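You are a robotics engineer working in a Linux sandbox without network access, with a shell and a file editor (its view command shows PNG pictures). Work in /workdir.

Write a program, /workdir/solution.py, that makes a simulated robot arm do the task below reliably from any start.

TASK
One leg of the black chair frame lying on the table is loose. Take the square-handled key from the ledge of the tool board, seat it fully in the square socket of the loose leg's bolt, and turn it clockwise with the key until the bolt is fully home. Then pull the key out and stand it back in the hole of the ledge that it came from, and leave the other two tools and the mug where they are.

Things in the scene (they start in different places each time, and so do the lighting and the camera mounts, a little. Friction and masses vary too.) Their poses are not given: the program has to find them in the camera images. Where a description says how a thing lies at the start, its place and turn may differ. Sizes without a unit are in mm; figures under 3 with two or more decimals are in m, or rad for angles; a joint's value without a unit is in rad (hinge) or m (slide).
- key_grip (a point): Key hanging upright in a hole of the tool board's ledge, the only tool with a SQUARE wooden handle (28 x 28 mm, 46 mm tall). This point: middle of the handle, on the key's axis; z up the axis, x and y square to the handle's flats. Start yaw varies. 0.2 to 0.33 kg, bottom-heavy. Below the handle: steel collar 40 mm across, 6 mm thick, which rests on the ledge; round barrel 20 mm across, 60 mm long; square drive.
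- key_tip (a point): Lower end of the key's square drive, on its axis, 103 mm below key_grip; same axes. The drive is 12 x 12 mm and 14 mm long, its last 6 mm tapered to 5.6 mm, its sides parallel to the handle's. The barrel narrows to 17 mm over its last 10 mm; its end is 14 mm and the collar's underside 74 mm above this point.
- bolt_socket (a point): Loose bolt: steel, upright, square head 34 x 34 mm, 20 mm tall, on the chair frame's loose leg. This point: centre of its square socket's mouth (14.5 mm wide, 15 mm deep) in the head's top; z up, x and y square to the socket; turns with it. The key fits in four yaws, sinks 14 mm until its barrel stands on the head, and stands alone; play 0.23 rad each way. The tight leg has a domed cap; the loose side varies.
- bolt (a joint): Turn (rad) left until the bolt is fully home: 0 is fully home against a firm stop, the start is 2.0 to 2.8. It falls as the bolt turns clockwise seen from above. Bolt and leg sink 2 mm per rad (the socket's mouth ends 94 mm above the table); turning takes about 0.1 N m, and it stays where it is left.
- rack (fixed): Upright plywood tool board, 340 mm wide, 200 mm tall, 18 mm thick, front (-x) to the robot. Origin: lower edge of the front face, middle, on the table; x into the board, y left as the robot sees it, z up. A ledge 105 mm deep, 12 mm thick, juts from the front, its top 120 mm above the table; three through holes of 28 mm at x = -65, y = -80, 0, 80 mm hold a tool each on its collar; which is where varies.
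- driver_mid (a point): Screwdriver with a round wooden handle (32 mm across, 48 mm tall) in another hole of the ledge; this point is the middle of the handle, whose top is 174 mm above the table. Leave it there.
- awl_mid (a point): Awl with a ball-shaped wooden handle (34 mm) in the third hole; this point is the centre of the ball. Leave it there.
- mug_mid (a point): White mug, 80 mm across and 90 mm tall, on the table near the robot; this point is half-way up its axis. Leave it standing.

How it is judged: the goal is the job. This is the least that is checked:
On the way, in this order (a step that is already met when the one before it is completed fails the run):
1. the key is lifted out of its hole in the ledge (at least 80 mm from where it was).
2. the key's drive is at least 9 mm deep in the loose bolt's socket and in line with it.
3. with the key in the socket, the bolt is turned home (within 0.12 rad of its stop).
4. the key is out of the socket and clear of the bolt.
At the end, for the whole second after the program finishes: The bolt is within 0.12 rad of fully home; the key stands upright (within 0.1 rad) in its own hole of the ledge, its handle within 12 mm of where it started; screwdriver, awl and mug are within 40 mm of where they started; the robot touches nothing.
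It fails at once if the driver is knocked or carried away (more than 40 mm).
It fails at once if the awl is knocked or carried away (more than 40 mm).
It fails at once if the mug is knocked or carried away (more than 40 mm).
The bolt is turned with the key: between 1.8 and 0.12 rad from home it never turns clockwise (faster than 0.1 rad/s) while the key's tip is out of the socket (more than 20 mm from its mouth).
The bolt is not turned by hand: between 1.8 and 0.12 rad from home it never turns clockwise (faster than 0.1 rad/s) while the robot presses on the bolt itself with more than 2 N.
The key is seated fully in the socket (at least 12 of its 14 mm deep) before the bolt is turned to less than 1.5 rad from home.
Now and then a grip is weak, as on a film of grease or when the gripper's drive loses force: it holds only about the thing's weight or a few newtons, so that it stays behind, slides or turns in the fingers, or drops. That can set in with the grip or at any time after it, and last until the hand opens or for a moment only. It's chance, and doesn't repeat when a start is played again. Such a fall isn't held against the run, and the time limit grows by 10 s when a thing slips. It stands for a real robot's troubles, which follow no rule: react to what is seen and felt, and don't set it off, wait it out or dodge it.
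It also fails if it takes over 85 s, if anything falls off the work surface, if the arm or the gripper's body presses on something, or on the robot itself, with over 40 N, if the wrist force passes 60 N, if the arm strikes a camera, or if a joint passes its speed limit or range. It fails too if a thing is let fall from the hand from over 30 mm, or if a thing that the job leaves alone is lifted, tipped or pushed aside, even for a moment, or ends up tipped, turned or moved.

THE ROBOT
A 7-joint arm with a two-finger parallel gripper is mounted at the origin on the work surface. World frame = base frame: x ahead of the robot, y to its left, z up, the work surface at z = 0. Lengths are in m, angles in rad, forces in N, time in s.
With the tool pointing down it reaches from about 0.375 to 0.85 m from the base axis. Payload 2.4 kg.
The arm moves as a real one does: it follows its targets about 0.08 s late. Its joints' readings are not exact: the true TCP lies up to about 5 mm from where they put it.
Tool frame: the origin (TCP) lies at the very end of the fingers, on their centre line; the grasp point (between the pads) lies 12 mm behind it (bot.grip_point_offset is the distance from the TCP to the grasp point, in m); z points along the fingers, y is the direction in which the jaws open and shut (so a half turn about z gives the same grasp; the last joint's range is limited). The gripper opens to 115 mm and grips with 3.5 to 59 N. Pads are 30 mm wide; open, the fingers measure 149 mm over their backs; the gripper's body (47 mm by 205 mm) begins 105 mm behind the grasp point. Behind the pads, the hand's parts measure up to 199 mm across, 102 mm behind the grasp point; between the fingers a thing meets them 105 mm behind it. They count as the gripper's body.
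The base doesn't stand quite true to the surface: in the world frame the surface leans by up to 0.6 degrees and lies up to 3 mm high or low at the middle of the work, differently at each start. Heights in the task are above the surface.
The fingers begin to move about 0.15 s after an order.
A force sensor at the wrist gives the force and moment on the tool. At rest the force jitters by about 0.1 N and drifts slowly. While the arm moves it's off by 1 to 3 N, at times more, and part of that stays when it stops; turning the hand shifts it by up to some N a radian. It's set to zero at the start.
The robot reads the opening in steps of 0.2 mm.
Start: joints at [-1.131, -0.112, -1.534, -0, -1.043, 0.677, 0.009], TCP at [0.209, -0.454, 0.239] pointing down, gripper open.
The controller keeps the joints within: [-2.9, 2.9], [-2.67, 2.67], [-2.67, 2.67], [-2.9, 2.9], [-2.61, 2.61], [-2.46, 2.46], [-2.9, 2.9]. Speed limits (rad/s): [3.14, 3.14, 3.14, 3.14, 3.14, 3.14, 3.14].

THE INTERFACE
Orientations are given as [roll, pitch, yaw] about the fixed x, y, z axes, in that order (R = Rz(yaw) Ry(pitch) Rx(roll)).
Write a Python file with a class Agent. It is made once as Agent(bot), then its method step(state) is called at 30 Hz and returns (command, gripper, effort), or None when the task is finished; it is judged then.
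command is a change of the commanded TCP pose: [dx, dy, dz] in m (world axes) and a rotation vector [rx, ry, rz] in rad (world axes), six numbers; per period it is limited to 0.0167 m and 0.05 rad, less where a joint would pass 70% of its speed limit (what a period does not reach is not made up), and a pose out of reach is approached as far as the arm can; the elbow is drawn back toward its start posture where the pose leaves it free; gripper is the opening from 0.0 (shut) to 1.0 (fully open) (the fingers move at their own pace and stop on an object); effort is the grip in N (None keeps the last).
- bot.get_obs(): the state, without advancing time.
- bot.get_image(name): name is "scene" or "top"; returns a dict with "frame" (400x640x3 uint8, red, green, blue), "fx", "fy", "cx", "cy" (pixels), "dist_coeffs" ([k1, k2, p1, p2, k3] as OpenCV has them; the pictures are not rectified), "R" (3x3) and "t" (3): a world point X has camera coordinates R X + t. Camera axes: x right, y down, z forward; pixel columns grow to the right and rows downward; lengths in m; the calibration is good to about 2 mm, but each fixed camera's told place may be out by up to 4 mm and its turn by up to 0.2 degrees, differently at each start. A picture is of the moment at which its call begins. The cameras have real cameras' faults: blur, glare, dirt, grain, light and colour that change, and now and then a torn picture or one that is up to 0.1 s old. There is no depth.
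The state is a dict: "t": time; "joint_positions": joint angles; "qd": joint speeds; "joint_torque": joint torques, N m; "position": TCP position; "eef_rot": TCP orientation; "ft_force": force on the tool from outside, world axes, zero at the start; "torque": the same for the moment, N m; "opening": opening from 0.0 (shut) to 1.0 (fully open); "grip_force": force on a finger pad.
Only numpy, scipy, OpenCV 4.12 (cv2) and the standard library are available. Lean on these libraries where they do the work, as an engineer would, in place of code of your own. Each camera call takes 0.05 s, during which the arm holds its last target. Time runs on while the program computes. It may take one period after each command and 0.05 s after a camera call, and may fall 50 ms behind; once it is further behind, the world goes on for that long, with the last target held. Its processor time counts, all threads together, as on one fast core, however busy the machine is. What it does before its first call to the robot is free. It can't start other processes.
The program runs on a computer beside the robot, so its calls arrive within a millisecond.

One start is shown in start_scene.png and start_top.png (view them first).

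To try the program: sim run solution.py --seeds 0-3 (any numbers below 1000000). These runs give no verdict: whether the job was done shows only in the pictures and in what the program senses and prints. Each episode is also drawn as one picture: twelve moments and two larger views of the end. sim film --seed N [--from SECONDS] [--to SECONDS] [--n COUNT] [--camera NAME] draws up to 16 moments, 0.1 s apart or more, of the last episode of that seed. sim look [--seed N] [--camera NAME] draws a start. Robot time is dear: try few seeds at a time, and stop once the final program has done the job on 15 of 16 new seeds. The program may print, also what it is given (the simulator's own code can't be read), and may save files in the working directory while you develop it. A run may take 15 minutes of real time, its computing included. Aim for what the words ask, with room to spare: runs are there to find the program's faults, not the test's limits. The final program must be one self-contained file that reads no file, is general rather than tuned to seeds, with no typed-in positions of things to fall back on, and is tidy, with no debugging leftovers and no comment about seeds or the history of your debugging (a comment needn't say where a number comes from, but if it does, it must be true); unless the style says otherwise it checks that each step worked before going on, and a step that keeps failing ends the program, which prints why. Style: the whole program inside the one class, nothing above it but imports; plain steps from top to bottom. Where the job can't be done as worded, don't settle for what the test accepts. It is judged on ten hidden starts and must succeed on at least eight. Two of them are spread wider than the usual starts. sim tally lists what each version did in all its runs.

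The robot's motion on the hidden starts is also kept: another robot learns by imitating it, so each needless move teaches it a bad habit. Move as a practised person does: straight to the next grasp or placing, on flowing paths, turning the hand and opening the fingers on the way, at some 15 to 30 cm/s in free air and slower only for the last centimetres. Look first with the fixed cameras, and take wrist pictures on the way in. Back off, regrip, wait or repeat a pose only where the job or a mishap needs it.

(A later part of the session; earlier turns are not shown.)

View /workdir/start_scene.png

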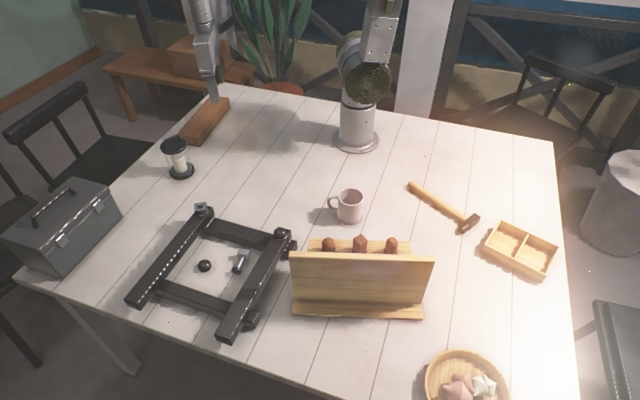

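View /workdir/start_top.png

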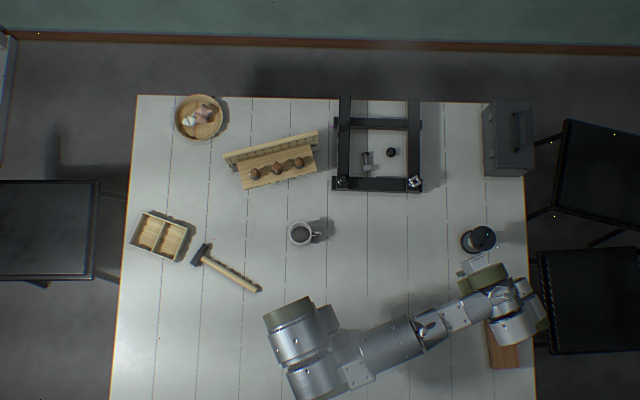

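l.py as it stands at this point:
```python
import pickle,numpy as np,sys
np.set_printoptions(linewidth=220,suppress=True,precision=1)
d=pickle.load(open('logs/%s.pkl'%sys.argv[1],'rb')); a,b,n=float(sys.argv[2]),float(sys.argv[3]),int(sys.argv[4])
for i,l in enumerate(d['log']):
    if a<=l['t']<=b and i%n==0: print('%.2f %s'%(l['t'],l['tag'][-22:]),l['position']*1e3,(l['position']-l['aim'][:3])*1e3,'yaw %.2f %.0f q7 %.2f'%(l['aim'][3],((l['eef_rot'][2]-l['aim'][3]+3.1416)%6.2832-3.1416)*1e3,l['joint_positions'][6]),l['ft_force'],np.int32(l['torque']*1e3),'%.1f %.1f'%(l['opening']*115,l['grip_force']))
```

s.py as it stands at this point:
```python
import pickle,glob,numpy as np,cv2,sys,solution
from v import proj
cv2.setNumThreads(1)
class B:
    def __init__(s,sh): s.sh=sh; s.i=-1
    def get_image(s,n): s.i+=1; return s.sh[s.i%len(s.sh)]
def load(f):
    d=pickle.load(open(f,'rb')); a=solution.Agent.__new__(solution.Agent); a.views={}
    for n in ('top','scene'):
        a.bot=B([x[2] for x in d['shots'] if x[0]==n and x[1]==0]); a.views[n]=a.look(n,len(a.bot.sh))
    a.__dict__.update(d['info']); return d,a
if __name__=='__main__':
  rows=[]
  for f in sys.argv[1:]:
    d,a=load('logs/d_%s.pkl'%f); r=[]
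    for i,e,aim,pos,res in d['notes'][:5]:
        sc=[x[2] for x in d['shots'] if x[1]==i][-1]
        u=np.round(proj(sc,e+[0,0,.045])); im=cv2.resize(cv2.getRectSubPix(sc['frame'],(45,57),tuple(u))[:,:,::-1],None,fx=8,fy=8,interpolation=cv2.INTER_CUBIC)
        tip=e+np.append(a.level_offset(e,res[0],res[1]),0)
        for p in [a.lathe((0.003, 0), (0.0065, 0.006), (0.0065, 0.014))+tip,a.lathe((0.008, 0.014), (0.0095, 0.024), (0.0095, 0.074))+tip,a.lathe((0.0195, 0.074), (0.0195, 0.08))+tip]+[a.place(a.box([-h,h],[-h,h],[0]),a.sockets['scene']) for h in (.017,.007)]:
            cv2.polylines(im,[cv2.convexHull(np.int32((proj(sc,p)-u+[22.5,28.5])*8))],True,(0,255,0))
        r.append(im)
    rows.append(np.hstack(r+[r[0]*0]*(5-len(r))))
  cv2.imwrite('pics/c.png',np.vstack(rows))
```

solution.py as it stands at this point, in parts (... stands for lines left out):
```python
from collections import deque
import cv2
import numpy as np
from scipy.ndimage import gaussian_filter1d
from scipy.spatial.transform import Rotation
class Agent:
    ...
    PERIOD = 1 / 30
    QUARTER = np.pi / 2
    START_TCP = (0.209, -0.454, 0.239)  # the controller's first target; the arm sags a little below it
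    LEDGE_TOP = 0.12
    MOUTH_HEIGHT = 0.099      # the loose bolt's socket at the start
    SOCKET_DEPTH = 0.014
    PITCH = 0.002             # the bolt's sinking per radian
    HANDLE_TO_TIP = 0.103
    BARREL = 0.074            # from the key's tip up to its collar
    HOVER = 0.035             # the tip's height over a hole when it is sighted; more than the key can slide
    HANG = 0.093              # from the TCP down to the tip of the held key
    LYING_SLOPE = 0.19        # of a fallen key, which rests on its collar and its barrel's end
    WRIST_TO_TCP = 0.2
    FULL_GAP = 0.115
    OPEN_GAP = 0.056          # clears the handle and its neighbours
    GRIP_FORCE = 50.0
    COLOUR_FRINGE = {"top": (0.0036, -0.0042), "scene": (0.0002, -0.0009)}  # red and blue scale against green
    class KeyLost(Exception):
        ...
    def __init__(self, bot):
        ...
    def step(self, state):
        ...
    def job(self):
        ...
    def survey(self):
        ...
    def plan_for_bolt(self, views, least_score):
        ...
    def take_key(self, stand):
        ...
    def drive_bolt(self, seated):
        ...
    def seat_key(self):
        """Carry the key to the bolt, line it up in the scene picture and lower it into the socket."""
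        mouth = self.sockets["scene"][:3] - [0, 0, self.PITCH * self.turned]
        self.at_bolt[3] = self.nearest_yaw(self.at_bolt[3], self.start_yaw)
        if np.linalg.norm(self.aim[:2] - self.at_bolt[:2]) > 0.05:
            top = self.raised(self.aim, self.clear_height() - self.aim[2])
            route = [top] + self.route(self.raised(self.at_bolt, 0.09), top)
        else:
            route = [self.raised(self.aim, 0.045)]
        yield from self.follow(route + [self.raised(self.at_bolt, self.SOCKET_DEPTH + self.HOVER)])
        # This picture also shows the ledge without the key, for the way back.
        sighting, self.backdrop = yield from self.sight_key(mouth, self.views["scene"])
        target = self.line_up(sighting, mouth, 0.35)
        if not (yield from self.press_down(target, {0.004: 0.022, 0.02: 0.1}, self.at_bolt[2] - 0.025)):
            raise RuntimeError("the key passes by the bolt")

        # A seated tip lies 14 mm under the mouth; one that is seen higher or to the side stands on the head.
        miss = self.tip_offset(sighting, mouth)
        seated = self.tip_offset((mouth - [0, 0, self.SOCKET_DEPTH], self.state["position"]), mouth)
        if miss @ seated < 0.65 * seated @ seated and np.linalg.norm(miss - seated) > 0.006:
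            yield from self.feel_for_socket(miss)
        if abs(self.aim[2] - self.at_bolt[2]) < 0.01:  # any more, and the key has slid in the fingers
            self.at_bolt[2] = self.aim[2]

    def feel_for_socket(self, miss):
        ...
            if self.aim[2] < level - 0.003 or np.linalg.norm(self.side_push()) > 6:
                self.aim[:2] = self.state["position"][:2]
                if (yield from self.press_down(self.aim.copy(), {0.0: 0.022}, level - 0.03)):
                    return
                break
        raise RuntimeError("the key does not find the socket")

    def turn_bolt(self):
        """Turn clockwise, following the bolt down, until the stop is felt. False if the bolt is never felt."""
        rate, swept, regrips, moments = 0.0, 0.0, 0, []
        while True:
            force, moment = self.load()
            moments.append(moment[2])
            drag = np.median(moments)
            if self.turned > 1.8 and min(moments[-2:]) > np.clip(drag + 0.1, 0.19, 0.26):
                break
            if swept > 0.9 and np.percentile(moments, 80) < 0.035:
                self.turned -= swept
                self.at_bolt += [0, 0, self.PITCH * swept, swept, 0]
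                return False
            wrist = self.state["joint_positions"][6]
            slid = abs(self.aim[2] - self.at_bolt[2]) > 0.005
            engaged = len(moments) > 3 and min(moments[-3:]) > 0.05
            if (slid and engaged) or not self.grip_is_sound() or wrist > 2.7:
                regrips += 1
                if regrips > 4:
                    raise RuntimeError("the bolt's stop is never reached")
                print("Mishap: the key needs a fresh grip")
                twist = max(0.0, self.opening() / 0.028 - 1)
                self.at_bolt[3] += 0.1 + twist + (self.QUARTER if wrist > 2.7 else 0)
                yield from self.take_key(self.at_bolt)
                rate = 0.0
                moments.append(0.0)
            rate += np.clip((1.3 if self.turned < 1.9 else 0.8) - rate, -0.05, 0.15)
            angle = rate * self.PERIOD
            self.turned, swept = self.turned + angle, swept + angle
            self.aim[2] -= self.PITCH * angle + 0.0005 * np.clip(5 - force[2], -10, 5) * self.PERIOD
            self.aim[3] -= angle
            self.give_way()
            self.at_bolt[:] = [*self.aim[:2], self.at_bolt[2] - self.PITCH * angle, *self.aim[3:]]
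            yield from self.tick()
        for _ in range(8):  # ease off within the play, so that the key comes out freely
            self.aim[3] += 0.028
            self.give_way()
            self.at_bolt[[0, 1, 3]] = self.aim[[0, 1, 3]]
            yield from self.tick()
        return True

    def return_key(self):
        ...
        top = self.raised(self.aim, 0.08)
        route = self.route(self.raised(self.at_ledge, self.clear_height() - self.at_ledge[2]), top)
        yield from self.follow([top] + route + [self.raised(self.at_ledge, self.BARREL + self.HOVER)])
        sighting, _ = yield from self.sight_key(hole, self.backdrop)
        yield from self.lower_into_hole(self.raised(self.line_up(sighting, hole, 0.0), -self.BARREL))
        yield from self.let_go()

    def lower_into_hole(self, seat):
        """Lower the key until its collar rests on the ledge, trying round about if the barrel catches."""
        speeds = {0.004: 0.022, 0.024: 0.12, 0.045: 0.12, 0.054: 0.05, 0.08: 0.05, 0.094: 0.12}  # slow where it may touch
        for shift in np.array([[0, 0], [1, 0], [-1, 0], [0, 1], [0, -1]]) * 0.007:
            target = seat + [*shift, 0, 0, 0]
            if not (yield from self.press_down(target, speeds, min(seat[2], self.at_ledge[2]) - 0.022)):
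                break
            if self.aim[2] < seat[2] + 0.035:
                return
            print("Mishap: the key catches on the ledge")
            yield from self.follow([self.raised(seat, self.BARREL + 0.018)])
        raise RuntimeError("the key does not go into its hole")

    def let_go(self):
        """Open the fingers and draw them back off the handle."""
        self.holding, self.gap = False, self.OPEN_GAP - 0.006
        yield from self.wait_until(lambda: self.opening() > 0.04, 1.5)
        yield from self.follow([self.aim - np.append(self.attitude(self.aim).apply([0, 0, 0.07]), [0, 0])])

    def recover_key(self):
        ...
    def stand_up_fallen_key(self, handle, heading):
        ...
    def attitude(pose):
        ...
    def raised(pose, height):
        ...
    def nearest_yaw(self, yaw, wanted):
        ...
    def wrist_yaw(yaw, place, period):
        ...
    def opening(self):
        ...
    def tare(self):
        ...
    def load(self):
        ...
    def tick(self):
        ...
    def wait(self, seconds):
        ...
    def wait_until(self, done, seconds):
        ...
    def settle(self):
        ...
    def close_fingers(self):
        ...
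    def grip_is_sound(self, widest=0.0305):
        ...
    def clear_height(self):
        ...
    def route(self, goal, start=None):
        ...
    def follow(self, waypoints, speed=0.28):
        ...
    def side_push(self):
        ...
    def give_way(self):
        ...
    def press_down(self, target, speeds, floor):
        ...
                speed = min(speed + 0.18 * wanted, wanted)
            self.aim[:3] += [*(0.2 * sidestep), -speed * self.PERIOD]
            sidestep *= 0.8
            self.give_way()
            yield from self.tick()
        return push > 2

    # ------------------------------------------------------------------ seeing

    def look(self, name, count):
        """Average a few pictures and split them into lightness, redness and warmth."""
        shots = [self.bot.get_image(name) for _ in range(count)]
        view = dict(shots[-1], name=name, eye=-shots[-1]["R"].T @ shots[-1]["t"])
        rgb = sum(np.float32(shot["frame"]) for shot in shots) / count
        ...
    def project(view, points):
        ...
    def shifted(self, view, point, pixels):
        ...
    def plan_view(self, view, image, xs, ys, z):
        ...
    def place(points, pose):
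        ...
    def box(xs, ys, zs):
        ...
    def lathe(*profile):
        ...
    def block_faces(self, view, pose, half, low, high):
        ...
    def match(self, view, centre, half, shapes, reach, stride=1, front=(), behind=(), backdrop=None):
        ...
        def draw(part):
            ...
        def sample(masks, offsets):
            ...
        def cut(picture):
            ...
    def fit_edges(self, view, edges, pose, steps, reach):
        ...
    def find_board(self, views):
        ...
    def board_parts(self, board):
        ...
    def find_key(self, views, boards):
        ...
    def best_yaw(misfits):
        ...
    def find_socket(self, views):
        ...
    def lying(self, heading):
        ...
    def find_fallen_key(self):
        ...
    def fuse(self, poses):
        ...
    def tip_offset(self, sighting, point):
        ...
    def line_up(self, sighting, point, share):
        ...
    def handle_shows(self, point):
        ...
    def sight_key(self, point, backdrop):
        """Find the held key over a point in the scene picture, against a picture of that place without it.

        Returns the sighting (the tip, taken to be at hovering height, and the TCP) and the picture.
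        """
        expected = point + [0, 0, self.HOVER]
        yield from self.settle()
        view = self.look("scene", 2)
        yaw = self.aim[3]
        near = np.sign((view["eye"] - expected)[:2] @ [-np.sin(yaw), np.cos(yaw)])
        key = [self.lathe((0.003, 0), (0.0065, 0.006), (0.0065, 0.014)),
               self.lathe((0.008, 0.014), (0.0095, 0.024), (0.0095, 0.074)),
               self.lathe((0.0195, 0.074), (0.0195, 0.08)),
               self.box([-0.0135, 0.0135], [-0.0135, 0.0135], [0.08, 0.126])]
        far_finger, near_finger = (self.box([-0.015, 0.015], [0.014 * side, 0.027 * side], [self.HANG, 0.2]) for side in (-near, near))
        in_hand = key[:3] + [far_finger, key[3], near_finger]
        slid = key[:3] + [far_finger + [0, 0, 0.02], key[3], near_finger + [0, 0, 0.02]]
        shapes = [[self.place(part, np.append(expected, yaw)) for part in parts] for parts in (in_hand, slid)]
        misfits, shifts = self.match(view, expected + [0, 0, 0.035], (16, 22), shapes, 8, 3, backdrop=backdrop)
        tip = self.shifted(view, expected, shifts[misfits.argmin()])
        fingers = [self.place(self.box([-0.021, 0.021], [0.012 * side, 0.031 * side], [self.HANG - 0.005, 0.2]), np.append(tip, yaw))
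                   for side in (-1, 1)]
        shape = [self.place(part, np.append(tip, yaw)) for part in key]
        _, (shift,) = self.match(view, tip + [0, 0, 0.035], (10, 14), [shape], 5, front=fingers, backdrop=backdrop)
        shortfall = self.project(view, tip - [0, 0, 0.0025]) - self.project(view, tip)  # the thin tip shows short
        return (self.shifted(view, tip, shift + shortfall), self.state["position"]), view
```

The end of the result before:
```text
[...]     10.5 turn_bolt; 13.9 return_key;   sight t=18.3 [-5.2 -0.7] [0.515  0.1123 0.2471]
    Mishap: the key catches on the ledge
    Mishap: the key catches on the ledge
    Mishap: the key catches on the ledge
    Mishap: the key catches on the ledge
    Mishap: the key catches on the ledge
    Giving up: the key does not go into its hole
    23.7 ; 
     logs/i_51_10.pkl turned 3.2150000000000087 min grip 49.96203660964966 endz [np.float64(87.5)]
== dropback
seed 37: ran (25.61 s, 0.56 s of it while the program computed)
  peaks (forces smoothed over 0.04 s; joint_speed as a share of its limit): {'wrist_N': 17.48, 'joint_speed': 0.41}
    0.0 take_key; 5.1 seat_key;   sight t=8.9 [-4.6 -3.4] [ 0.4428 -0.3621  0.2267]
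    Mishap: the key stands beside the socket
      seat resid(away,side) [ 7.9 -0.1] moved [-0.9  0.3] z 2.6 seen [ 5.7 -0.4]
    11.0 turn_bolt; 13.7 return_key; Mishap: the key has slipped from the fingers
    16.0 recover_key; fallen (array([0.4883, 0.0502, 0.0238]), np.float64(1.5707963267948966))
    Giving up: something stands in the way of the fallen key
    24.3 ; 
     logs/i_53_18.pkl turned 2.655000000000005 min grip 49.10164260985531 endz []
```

```bash
cd /workdir; python3 l.py i_51_10 18.3 21.6 2; python3 - <<'E'
from s import *
d,a=load('logs/i_51_10.pkl'); print(a.at_ledge)
d,a=load('logs/i_53_18.pkl')
ims=[]
i,e,aim,pos,res=d['notes'][0]; sc=[x[2] for x in d['shots'] if x[1]==i][-1]; tip=res[0]
u=np.round(proj(sc,e+[0,0,.02])); im=cv2.resize(cv2.getRectSubPix(sc['frame'],(45,61),tuple(u))[:,:,::-1],None,fx=10,fy=10,interpolation=cv2.INTER_CUBIC); raw=im.copy()
for p in [a.lathe((0.003, 0), (0.0065, 0.006), (0.0095, 0.024), (0.0095, 0.074))+tip,a.lathe((0.0195, 0.074), (0.0195, 0.08))+tip]+[a.place(a.box([-h,h],[-h,h],[0]),a.sockets['scene']) for h in (.017,.007)]:
    cv2.polylines(im,[cv2.convexHull(np.int32((proj(sc,p)-u+[22.5,30.5])*10))],True,(0,255,0))
t=[x[2] for x in d['shots'] if x[0]=='top'][-1]['frame'][100:305,200:450,::-1]
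cv2.imwrite('pics/c.png',np.hstack([raw,im,cv2.resize(t,(750,610))]))
E
```

View /workdir/pics/c.png

```text
18.48 r_into_hole/press_down [514.9 112.4 247.1] [3.7 1.4 2.2] yaw 3.98 -0 q7 -0.61 [ 0.3  1.2 -2.3] [51 51  7] 27.8 50.0
18.54 r_into_hole/press_down [515.2 112.3 245.3] [6.2 2.5 5.4] yaw 3.98 1 q7 -0.62 [ 2.6  0.9 -1.1] [  70 -218    6] 27.8 50.0
18.61 r_into_hole/press_down [511.6 111.6 240.4] [4.2 2.6 8.1] yaw 3.98 2 q7 -0.62 [-0.7  1.6 -3.2] [36 79 13] 27.8 50.0
18.68 r_into_hole/press_down [508.8 111.  234.5] [ 2.3  2.4 10.2] yaw 3.98 3 q7 -0.62 [-0.7  0.7 -1.7] [41 80  3] 27.8 50.0
18.74 r_into_hole/press_down [506.9 110.5 226.9] [1.  2.2 9.2] yaw 3.98 4 q7 -0.62 [-0.1  1.  -2.8] [ 51 -64  12] 27.8 50.0
18.81 r_into_hole/press_down [503.8 109.7 218.6] [-1.7  1.6  5.5] yaw 3.98 4 q7 -0.62 [-0.3 -0.4 -3.5] [59 63 17] 27.8 50.0
18.88 r_into_hole/press_down [502.1 108.7 212.3] [-3.1  0.7  2.6] yaw 3.98 3 q7 -0.62 [-0.4  0.6 -2.9] [ -4 107  15] 27.8 50.0
18.94 r_into_hole/press_down [503.4 108.5 211.7] [-0.9  0.6 -0. ] yaw 3.98 2 q7 -0.62 [-1.2  0.4  9.6] [ 32 659  -2] 27.8 50.0
19.01 lower_into_hole/follow [503.5 108.4 211.7] [-0.5  0.5 -0.2] yaw 3.98 2 q7 -0.62 [-1.5  0.8  6.7] [ 91 553   7] 27.8 50.0
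19.07 lower_into_hole/follow [503.3 108.4 211.9] [-0.7  0.5 -0.4] yaw 3.98 2 q7 -0.62 [-1.   0.6  2.5] [-15 409   4] 27.8 50.0
19.14 lower_into_hole/follow [503.3 108.4 211.9] [-0.8  0.5 -2. ] yaw 3.98 2 q7 -0.62 [-1.   0.8  2. ] [ 60 428   3] 27.8 50.0
19.21 lower_into_hole/follow [503.3 108.3 211.9] [-1.   0.5 -5.6] yaw 3.98 2 q7 -0.62 [-1.6  1.2  2.2] [218 441   5] 27.8 50.0
19.27 lower_into_hole/follow [503.7 108.1 212. ] [-0.8  0.3 -9.4] yaw 3.98 1 q7 -0.62 [-1.1  1.1 -2.7] [ 79 114   9] 27.8 50.0
19.34 lower_into_hole/follow [504.  107.7 214.3] [-0.7 -0.1 -9.6] yaw 3.98 0 q7 -0.62 [ 0.8  0.6 -4.5] [ 54 -21   2] 27.8 50.0
19.41 lower_into_hole/follow [504.4 107.5 219.6] [-0.4 -0.3 -4.9] yaw 3.98 -0 q7 -0.62 [-0.  -0.4 -2.2] [ 14 122  -1] 27.8 50.0
19.48 r_into_hole/press_down [506.3 107.8 223.1] [ 0.2  0.  -0.9] yaw 3.98 -0 q7 -0.62 [ 0.8  1.  -2.3] [  72 -119    0] 27.8 50.0
19.54 r_into_hole/press_down [505.8 107.7 223.7] [-2.4 -0.1  2.9] yaw 3.98 0 q7 -0.62 [ 0.1  0.7 -3.3] [52 68 12] 27.8 50.0
19.61 r_into_hole/press_down [506.4 107.3 223.9] [-3.  -0.5  8.2] yaw 3.98 -0 q7 -0.62 [-0.4  0.8 -1.8] [29 55 13] 27.8 50.0
19.68 r_into_hole/press_down [507.3 107.  221.5] [-2.9 -0.8  9.7] yaw 3.98 -0 q7 -0.62 [-1.7  0.3 -1.8] [ 1 71  3] 27.8 50.0
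19.74 r_into_hole/press_down [509.1 107.2 217. ] [-1.6 -0.6  8.6] yaw 3.98 -0 q7 -0.62 [-1.3  1.2 -3.9] [ 37 -14  15] 27.8 50.0
19.81 r_into_hole/press_down [510.9 107.4 212.7] [-0.2 -0.4  7.7] yaw 3.98 -0 q7 -0.62 [-0.5  1.2 -3.3] [ 49 -67   3] 27.8 50.0
19.88 r_into_hole/press_down [510.9 107.4 208.4] [-0.4 -0.4  6.7] yaw 3.98 -0 q7 -0.62 [ 0.2  1.7 -2.9] [40 16 11] 27.8 50.0
19.94 r_into_hole/press_down [511.3 107.5 204.5] [-0.2 -0.3  6.1] yaw 3.98 -0 q7 -0.62 [-0.5  0.6 -3. ] [115 -68  -3] 27.8 50.0
20.01 r_into_hole/press_down [511.5 107.4 200.8] [-0.1 -0.3  5.7] yaw 3.98 -0 q7 -0.62 [-0.9  0.9 -2.9] [ 91 -54  12] 27.8 50.0
20.07 r_into_hole/press_down [511.6 107.6 197.4] [ 0.2 -0.2  1.8] yaw 3.98 -0 q7 -0.62 [-0.4  1.1 12.9] [  7 397  12] 27.8 50.0
20.14 r_into_hole/press_down [511.6 107.6 197.2] [ 0.8 -0.2  1.4] yaw 3.98 0 q7 -0.62 [-1.8  1.  10.2] [ 21 492   4] 27.8 50.0
20.21 lower_into_hole/follow [511.7 107.5 197.1] [ 0.9 -0.2  1.2] yaw 3.98 -0 q7 -0.62 [-1.9  1.7 11.5] [178 590  -6] 27.8 50.0
20.27 lower_into_hole/follow [511.7 107.6 197.1] [ 1.1 -0.2  0.3] yaw 3.98 0 q7 -0.62 [-1.6  1.5 12.1] [  1 598  11] 27.8 50.0
20.34 lower_into_hole/follow [511.7 107.6 197.1] [ 1.6 -0.2 -2.4] yaw 3.98 -0 q7 -0.62 [-1.6  1.6 11.6] [ 86 598   1] 27.8 50.0
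20.41 lower_into_hole/follow [511.7 107.6 197.1] [ 2.7 -0.2 -7.5] yaw 3.98 -0 q7 -0.62 [-1.7  1.7 11.4] [ 77 587  11] 27.8 50.0
20.48 lower_into_hole/follow [511.4 107.5 197.4] [  3.9  -0.3 -14. ] yaw 3.98 -0 q7 -0.62 [0.5 1.7 0.2] [  83 -243    6] 27.8 50.0
20.54 lower_into_hole/follow [510.5 107.6 200. ] [  4.4  -0.1 -17.9] yaw 3.98 -0 q7 -0.62 [ 4.   3.  -5.9] [  688 -1149   -22] 27.8 50.0
20.61 lower_into_hole/follow [509.2 107.3 208.4] [  3.9  -0.5 -13.7] yaw 3.98 -0 q7 -0.62 [ 5.2  3.6 -2.4] [ 280 -459    3] 27.8 50.0
20.68 lower_into_hole/follow [504.3 105.5 217.1] [-0.5 -2.3 -7. ] yaw 3.98 -2 q7 -0.62 [-0.7 -0.1 -0.2] [-149  293    5] 27.8 50.0
20.74 lower_into_hole/follow [504.8 106.2 221.8] [ 0.1 -1.5 -2.8] yaw 3.98 -2 q7 -0.62 [ 0.3  1.3 -2.1] [126   3   8] 27.8 50.0
20.81 r_into_hole/press_down [505.5 105.9 223.6] [ 2.2 -1.9 -0.4] yaw 3.98 -2 q7 -0.62 [ 0.4  1.1 -2. ] [ -7 -66  14] 27.8 50.0
20.88 r_into_hole/press_down [504.5 106.  223.4] [ 3.2 -1.7  2.6] yaw 3.98 -3 q7 -0.62 [ 0.4  1.6 -3.6] [ 68 -38  12] 27.8 50.0
20.94 r_into_hole/press_down [502.8 105.9 223.6] [ 2.8 -1.9  7.9] yaw 3.98 -3 q7 -0.62 [-0.8  0.6 -2.7] [-3 15 -4] 27.8 50.0
21.01 r_into_hole/press_down [501.9 106.5 221.5] [ 2.8 -1.2  9.8] yaw 3.98 -2 q7 -0.62 [ 0.1  2.2 -2. ] [ 57 -28   0] 27.8 50.0
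21.07 r_into_hole/press_down [499.7 106.7 215.4] [ 1.  -1.1  6.9] yaw 3.98 -1 q7 -0.62 [-0.4  2.6 -2.2] [ 60 -30  -2] 27.8 50.0
21.14 r_into_hole/press_down [498.  106.7 211.8] [-0.1 -1.1  3. ] yaw 3.98 -1 q7 -0.62 [-1.   1.2  9. ] [277 458   8] 27.8 50.0
21.21 r_into_hole/press_down [498.3 107.  211.8] [ 0.8 -0.8  2.5] yaw 3.98 -1 q7 -0.62 [-0.9  0.9 16.3] [-140  441    4] 27.8 50.0
21.27 lower_into_hole/follow [498.2 107.  211.9] [ 0.6 -0.8  2.5] yaw 3.98 -1 q7 -0.62 [-0.1  0.3  7.7] [-148   84    2] 27.8 50.0
21.34 lower_into_hole/follow [498.1 107.  211.9] [ 0.2 -0.8  1.8] yaw 3.98 -1 q7 -0.62 [-0.1  0.2  7. ] [-188   69    4] 27.8 50.0
21.41 lower_into_hole/follow [498.2 107.  211.9] [-0.9 -0.8 -0.7] yaw 3.98 -1 q7 -0.62 [-0.1  0.1  7.6] [-197   92    0] 27.8 50.0
21.48 lower_into_hole/follow [498.1 107.  211.9] [-2.9 -0.8 -4.9] yaw 3.98 -1 q7 -0.62 [ 0.1 -0.1  3.8] [-226   27   13] 27.8 50.0
21.54 lower_into_hole/follow [497.7 107.3 212.9] [-5.3 -0.4 -8.2] yaw 3.98 -1 q7 -0.62 [-0.4  1.5 -3.7] [90 74 10] 27.8 50.0
[0.51488041 0.11271733 0.13809252 3.98000748 0.        ]
```

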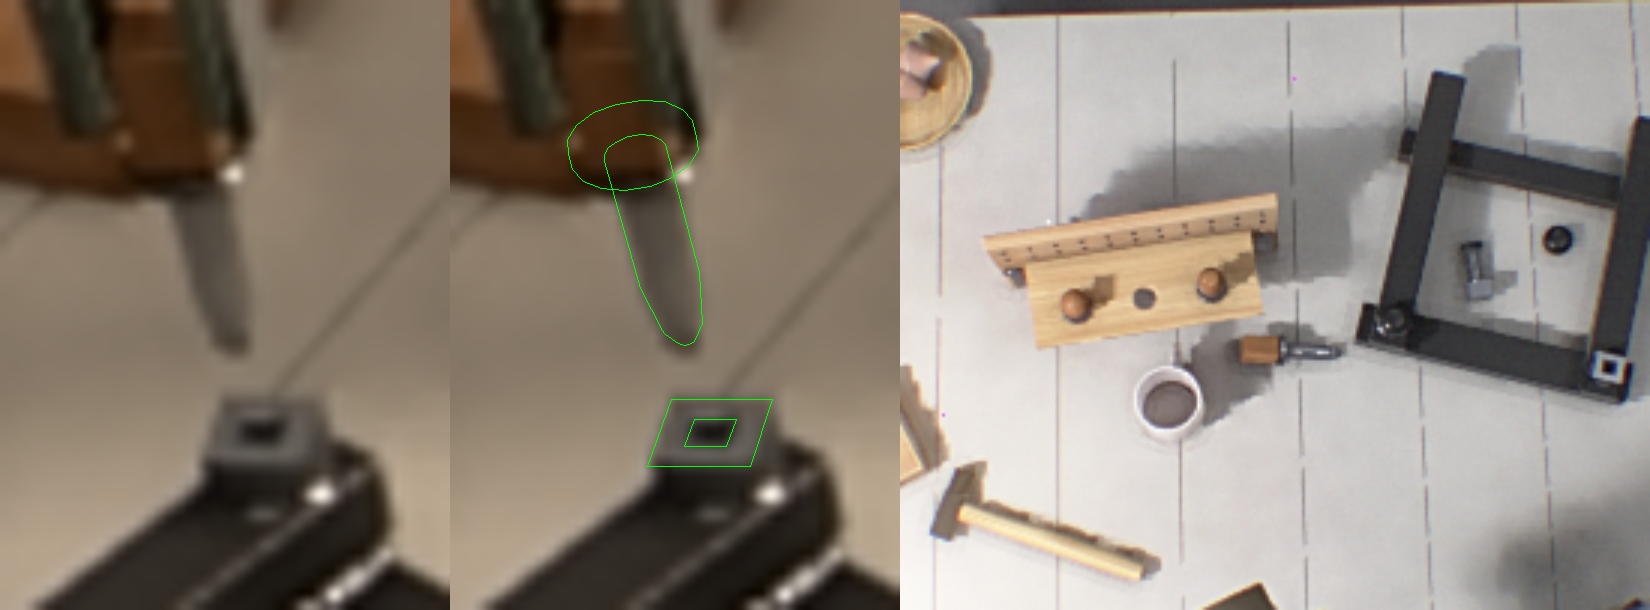

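```bash
cd /workdir; python3 - <<'E'
s=open('solution.py').read()
def R(a,b):
    global s
    assert a in s,a
    s=s.replace(a,b)
def S(a,b,new):
    global s
    i=s.index(a); j=s.index(b,i) if b else len(s); s=s[:i]+new+s[j:]
S("        target = self.line_up(sighting, mouth, 0.35)","    def turn_bolt",'''        target, floor = self.line_up(sighting, mouth, 0.35), self.at_bolt[2] - 0.025
        resting = yield from self.press_down(target, {0.004: 0.022, 0.02: 0.1}, floor)
        if resting and self.aim[2] > target[2] - self.SOCKET_DEPTH / 2:
            print("Mishap: the key stands beside the socket")
            yield from self.feel_for_hole(-self.tip_offset(sighting, mouth))
            resting = yield from self.press_down(self.aim.copy(), {0.0: 0.022}, floor)
        if not resting:
            raise RuntimeError("the key passes by the bolt")
        if abs(self.aim[2] - self.at_bolt[2]) < 0.01:  # any more, and the key has slid in the fingers
            self.at_bolt[2] = self.aim[2]

''')
R("    # ------------------------------------------------------------------ seeing",'''    def feel_for_hole(self, guess):
        """Slide the key lightly by a guessed offset and on in a spiral, until it sinks or meets the hole's wall."""
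        angles = np.arange(0, 4.5 * np.pi, 0.1)
        spiral = np.column_stack([np.cos(angles), np.sin(angles)]) * 0.0009 * angles[:, None]
        path = self.aim[:2] + np.vstack([[0, 0], guess + spiral])
        along = np.append(0, np.cumsum(np.linalg.norm(np.diff(path, axis=0), axis=1)))
        level = self.state["position"][2]
        for distance in np.arange(0, along[-1], 0.015 * self.PERIOD):
            self.aim[:2] = [np.interp(distance, along, column) for column in path.T]
            push = self.load()[0][2]
            self.aim[2] -= (0.012 if push < 1.5 else 0.0006 * (4 - push)) * self.PERIOD
            yield from self.tick()
            if self.state["position"][2] < level - 0.0025 or np.linalg.norm(self.side_push()) > 7:
                self.aim[:2] = self.state["position"][:2]
                return
        raise RuntimeError("the key's tip finds no hole")

    # ------------------------------------------------------------------ seeing''')
S("    def lower_into_hole","    def let_go",'''    def lower_into_hole(self, seat):
        """Lower the key until its collar rests on the ledge, slowing where the tip and the barrel enter."""
        speeds = {0.004: 0.022, 0.024: 0.12, 0.045: 0.12, 0.054: 0.05, 0.08: 0.05, 0.094: 0.12}
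        for _ in range(5):
            if not (yield from self.press_down(seat, speeds, min(seat[2], self.at_ledge[2]) - 0.022)):
                break
            if self.aim[2] < seat[2] + 0.035:
                return
            print("Mishap: the key catches on the ledge")
            yield from self.feel_for_hole(np.zeros(2))
            seat[:2] = self.aim[:2]
        raise RuntimeError("the key does not go into its hole")

''')
R("        rate, swept, regrips, moments = 0.0, 0.0, 0, []\n","        rate, swept, regrips, moments = 0.0, 0.0, 0, []\n        before = self.at_bolt.copy()\n")
R("                self.at_bolt += [0, 0, self.PITCH * swept, swept, 0]\n","                self.at_bolt[:] = before\n")
R("tip + [0, 0, 0.035], (10, 14), [shape], 5,","tip + [0, 0, self.P[0]], self.P[1], [shape[:self.P[2]]], 6,")
open('solution.py','w').write(s)
E
cat > s5.py <<'E'
from s import *
np.set_printoptions(precision=1,suppress=True,linewidth=200)
L=[]
for f in sorted(glob.glob('logs/[dix]_*.pkl')):
    d,a=load(f)
    T=[i for i,l in enumerate(d['log']) if l['tag'].startswith('turn_bolt')]
    if not T or 'i_53_30' in f: continue
    n=d['notes'][0]; st=d['log'][T[0]]
    n2=[x for x in d['notes'] if x[1][2]>.145]
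    L.append((f,d,a,n,st,n2))
def run(a,d,n,point,back):
    i,e,aim,pos,res=n
    a.bot=B([x[2] for x in d['shots'] if x[1]==i]); a.aim=aim.copy(); a.sent=aim.copy(); a.state=dict(d['log'][i],position=aim[:3]); a.holding=False; a.recent=[a.state]
    g=a.sight_key(point,back)
    try:
        while 1: next(g)
    except StopIteration as x: return (x.value[0][0],pos),x.value[1]
for P in [(.035,(10,14),4),(.025,(8,11),4),(.025,(8,11),3),(.018,(7,9),3),(.018,(7,9),2),(.012,(6,7),2),(.02,(9,9),2)]:
    E=[];E2=[]
    for f,d,a,n,st,n2 in L:
        a.P=P; m=a.sockets['scene'][:3]; h,v=run(a,d,n,m,a.views['scene']); a.state=st
        ray=(m-a.views['scene']['eye'])[:2]; ray/=np.linalg.norm(ray); F=np.array([ray,[-ray[1],ray[0]]])
        E.append(F@(a.tip_offset(h,m)-a.tip_offset((m-[0,0,.014],st['position']),m))*1e3)
        if n2:
            m=a.handles['scene'][:3]-[0,0,.029]; h,_=run(a,d,n2[-1],m,v); E2.append((h[0]-m)[:2]*1e3)
    E=np.array(E);E2=np.array(E2); print(P,E.mean(0),E.std(0),E[:,0].min().round(1),E[:,0].max().round(1),'ledge',E2.mean(0),E2.std(0),abs(E2).max(0))
E
OMP_NUM_THREADS=1 python3 s5.py
```

```text
(0.035, (10, 14), 4) [0.9 0.1] [2.3 0.4] -3.8 7.9 ledge [-1.1 -0.9] [2.5 1.9] [5.2 4.6]
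(0.025, (8, 11), 4) [-0.8 -0.3] [2.6 0.5] -5.2 7.9 ledge [-0.2 -0.7] [2.6 2. ] [4.4 5.5]
(0.025, (8, 11), 3) [6.8 0.2] [3.1 0.7] 0.4 10.8 ledge [-2.8 -1.2] [3.4 1.9] [11.3  4.4]
(0.018, (7, 9), 3) [-1.1 -0.5] [1.4 0.6] -5.3 1.2 ledge [-0. -1.] [2.4 1.9] [4.4 4.6]
(0.018, (7, 9), 2) [-1.5 -0.6] [1.9 0.6] -7.3 1.2 ledge [ 0.3 -0.8] [2.1 2. ] [4.4 4.9]
(0.012, (6, 7), 2) [-1.2 -0.3] [1.4 0.4] -5.3 1.2 ledge [ 0.4 -0.8] [2.3 1.9] [4.4 4.9]
(0.02, (9, 9), 2) [-1.  -0.4] [1.1 0.6] -2.6 1.2 ledge [ 0.2 -0.7] [2. 2.] [3.7 4.9]
```

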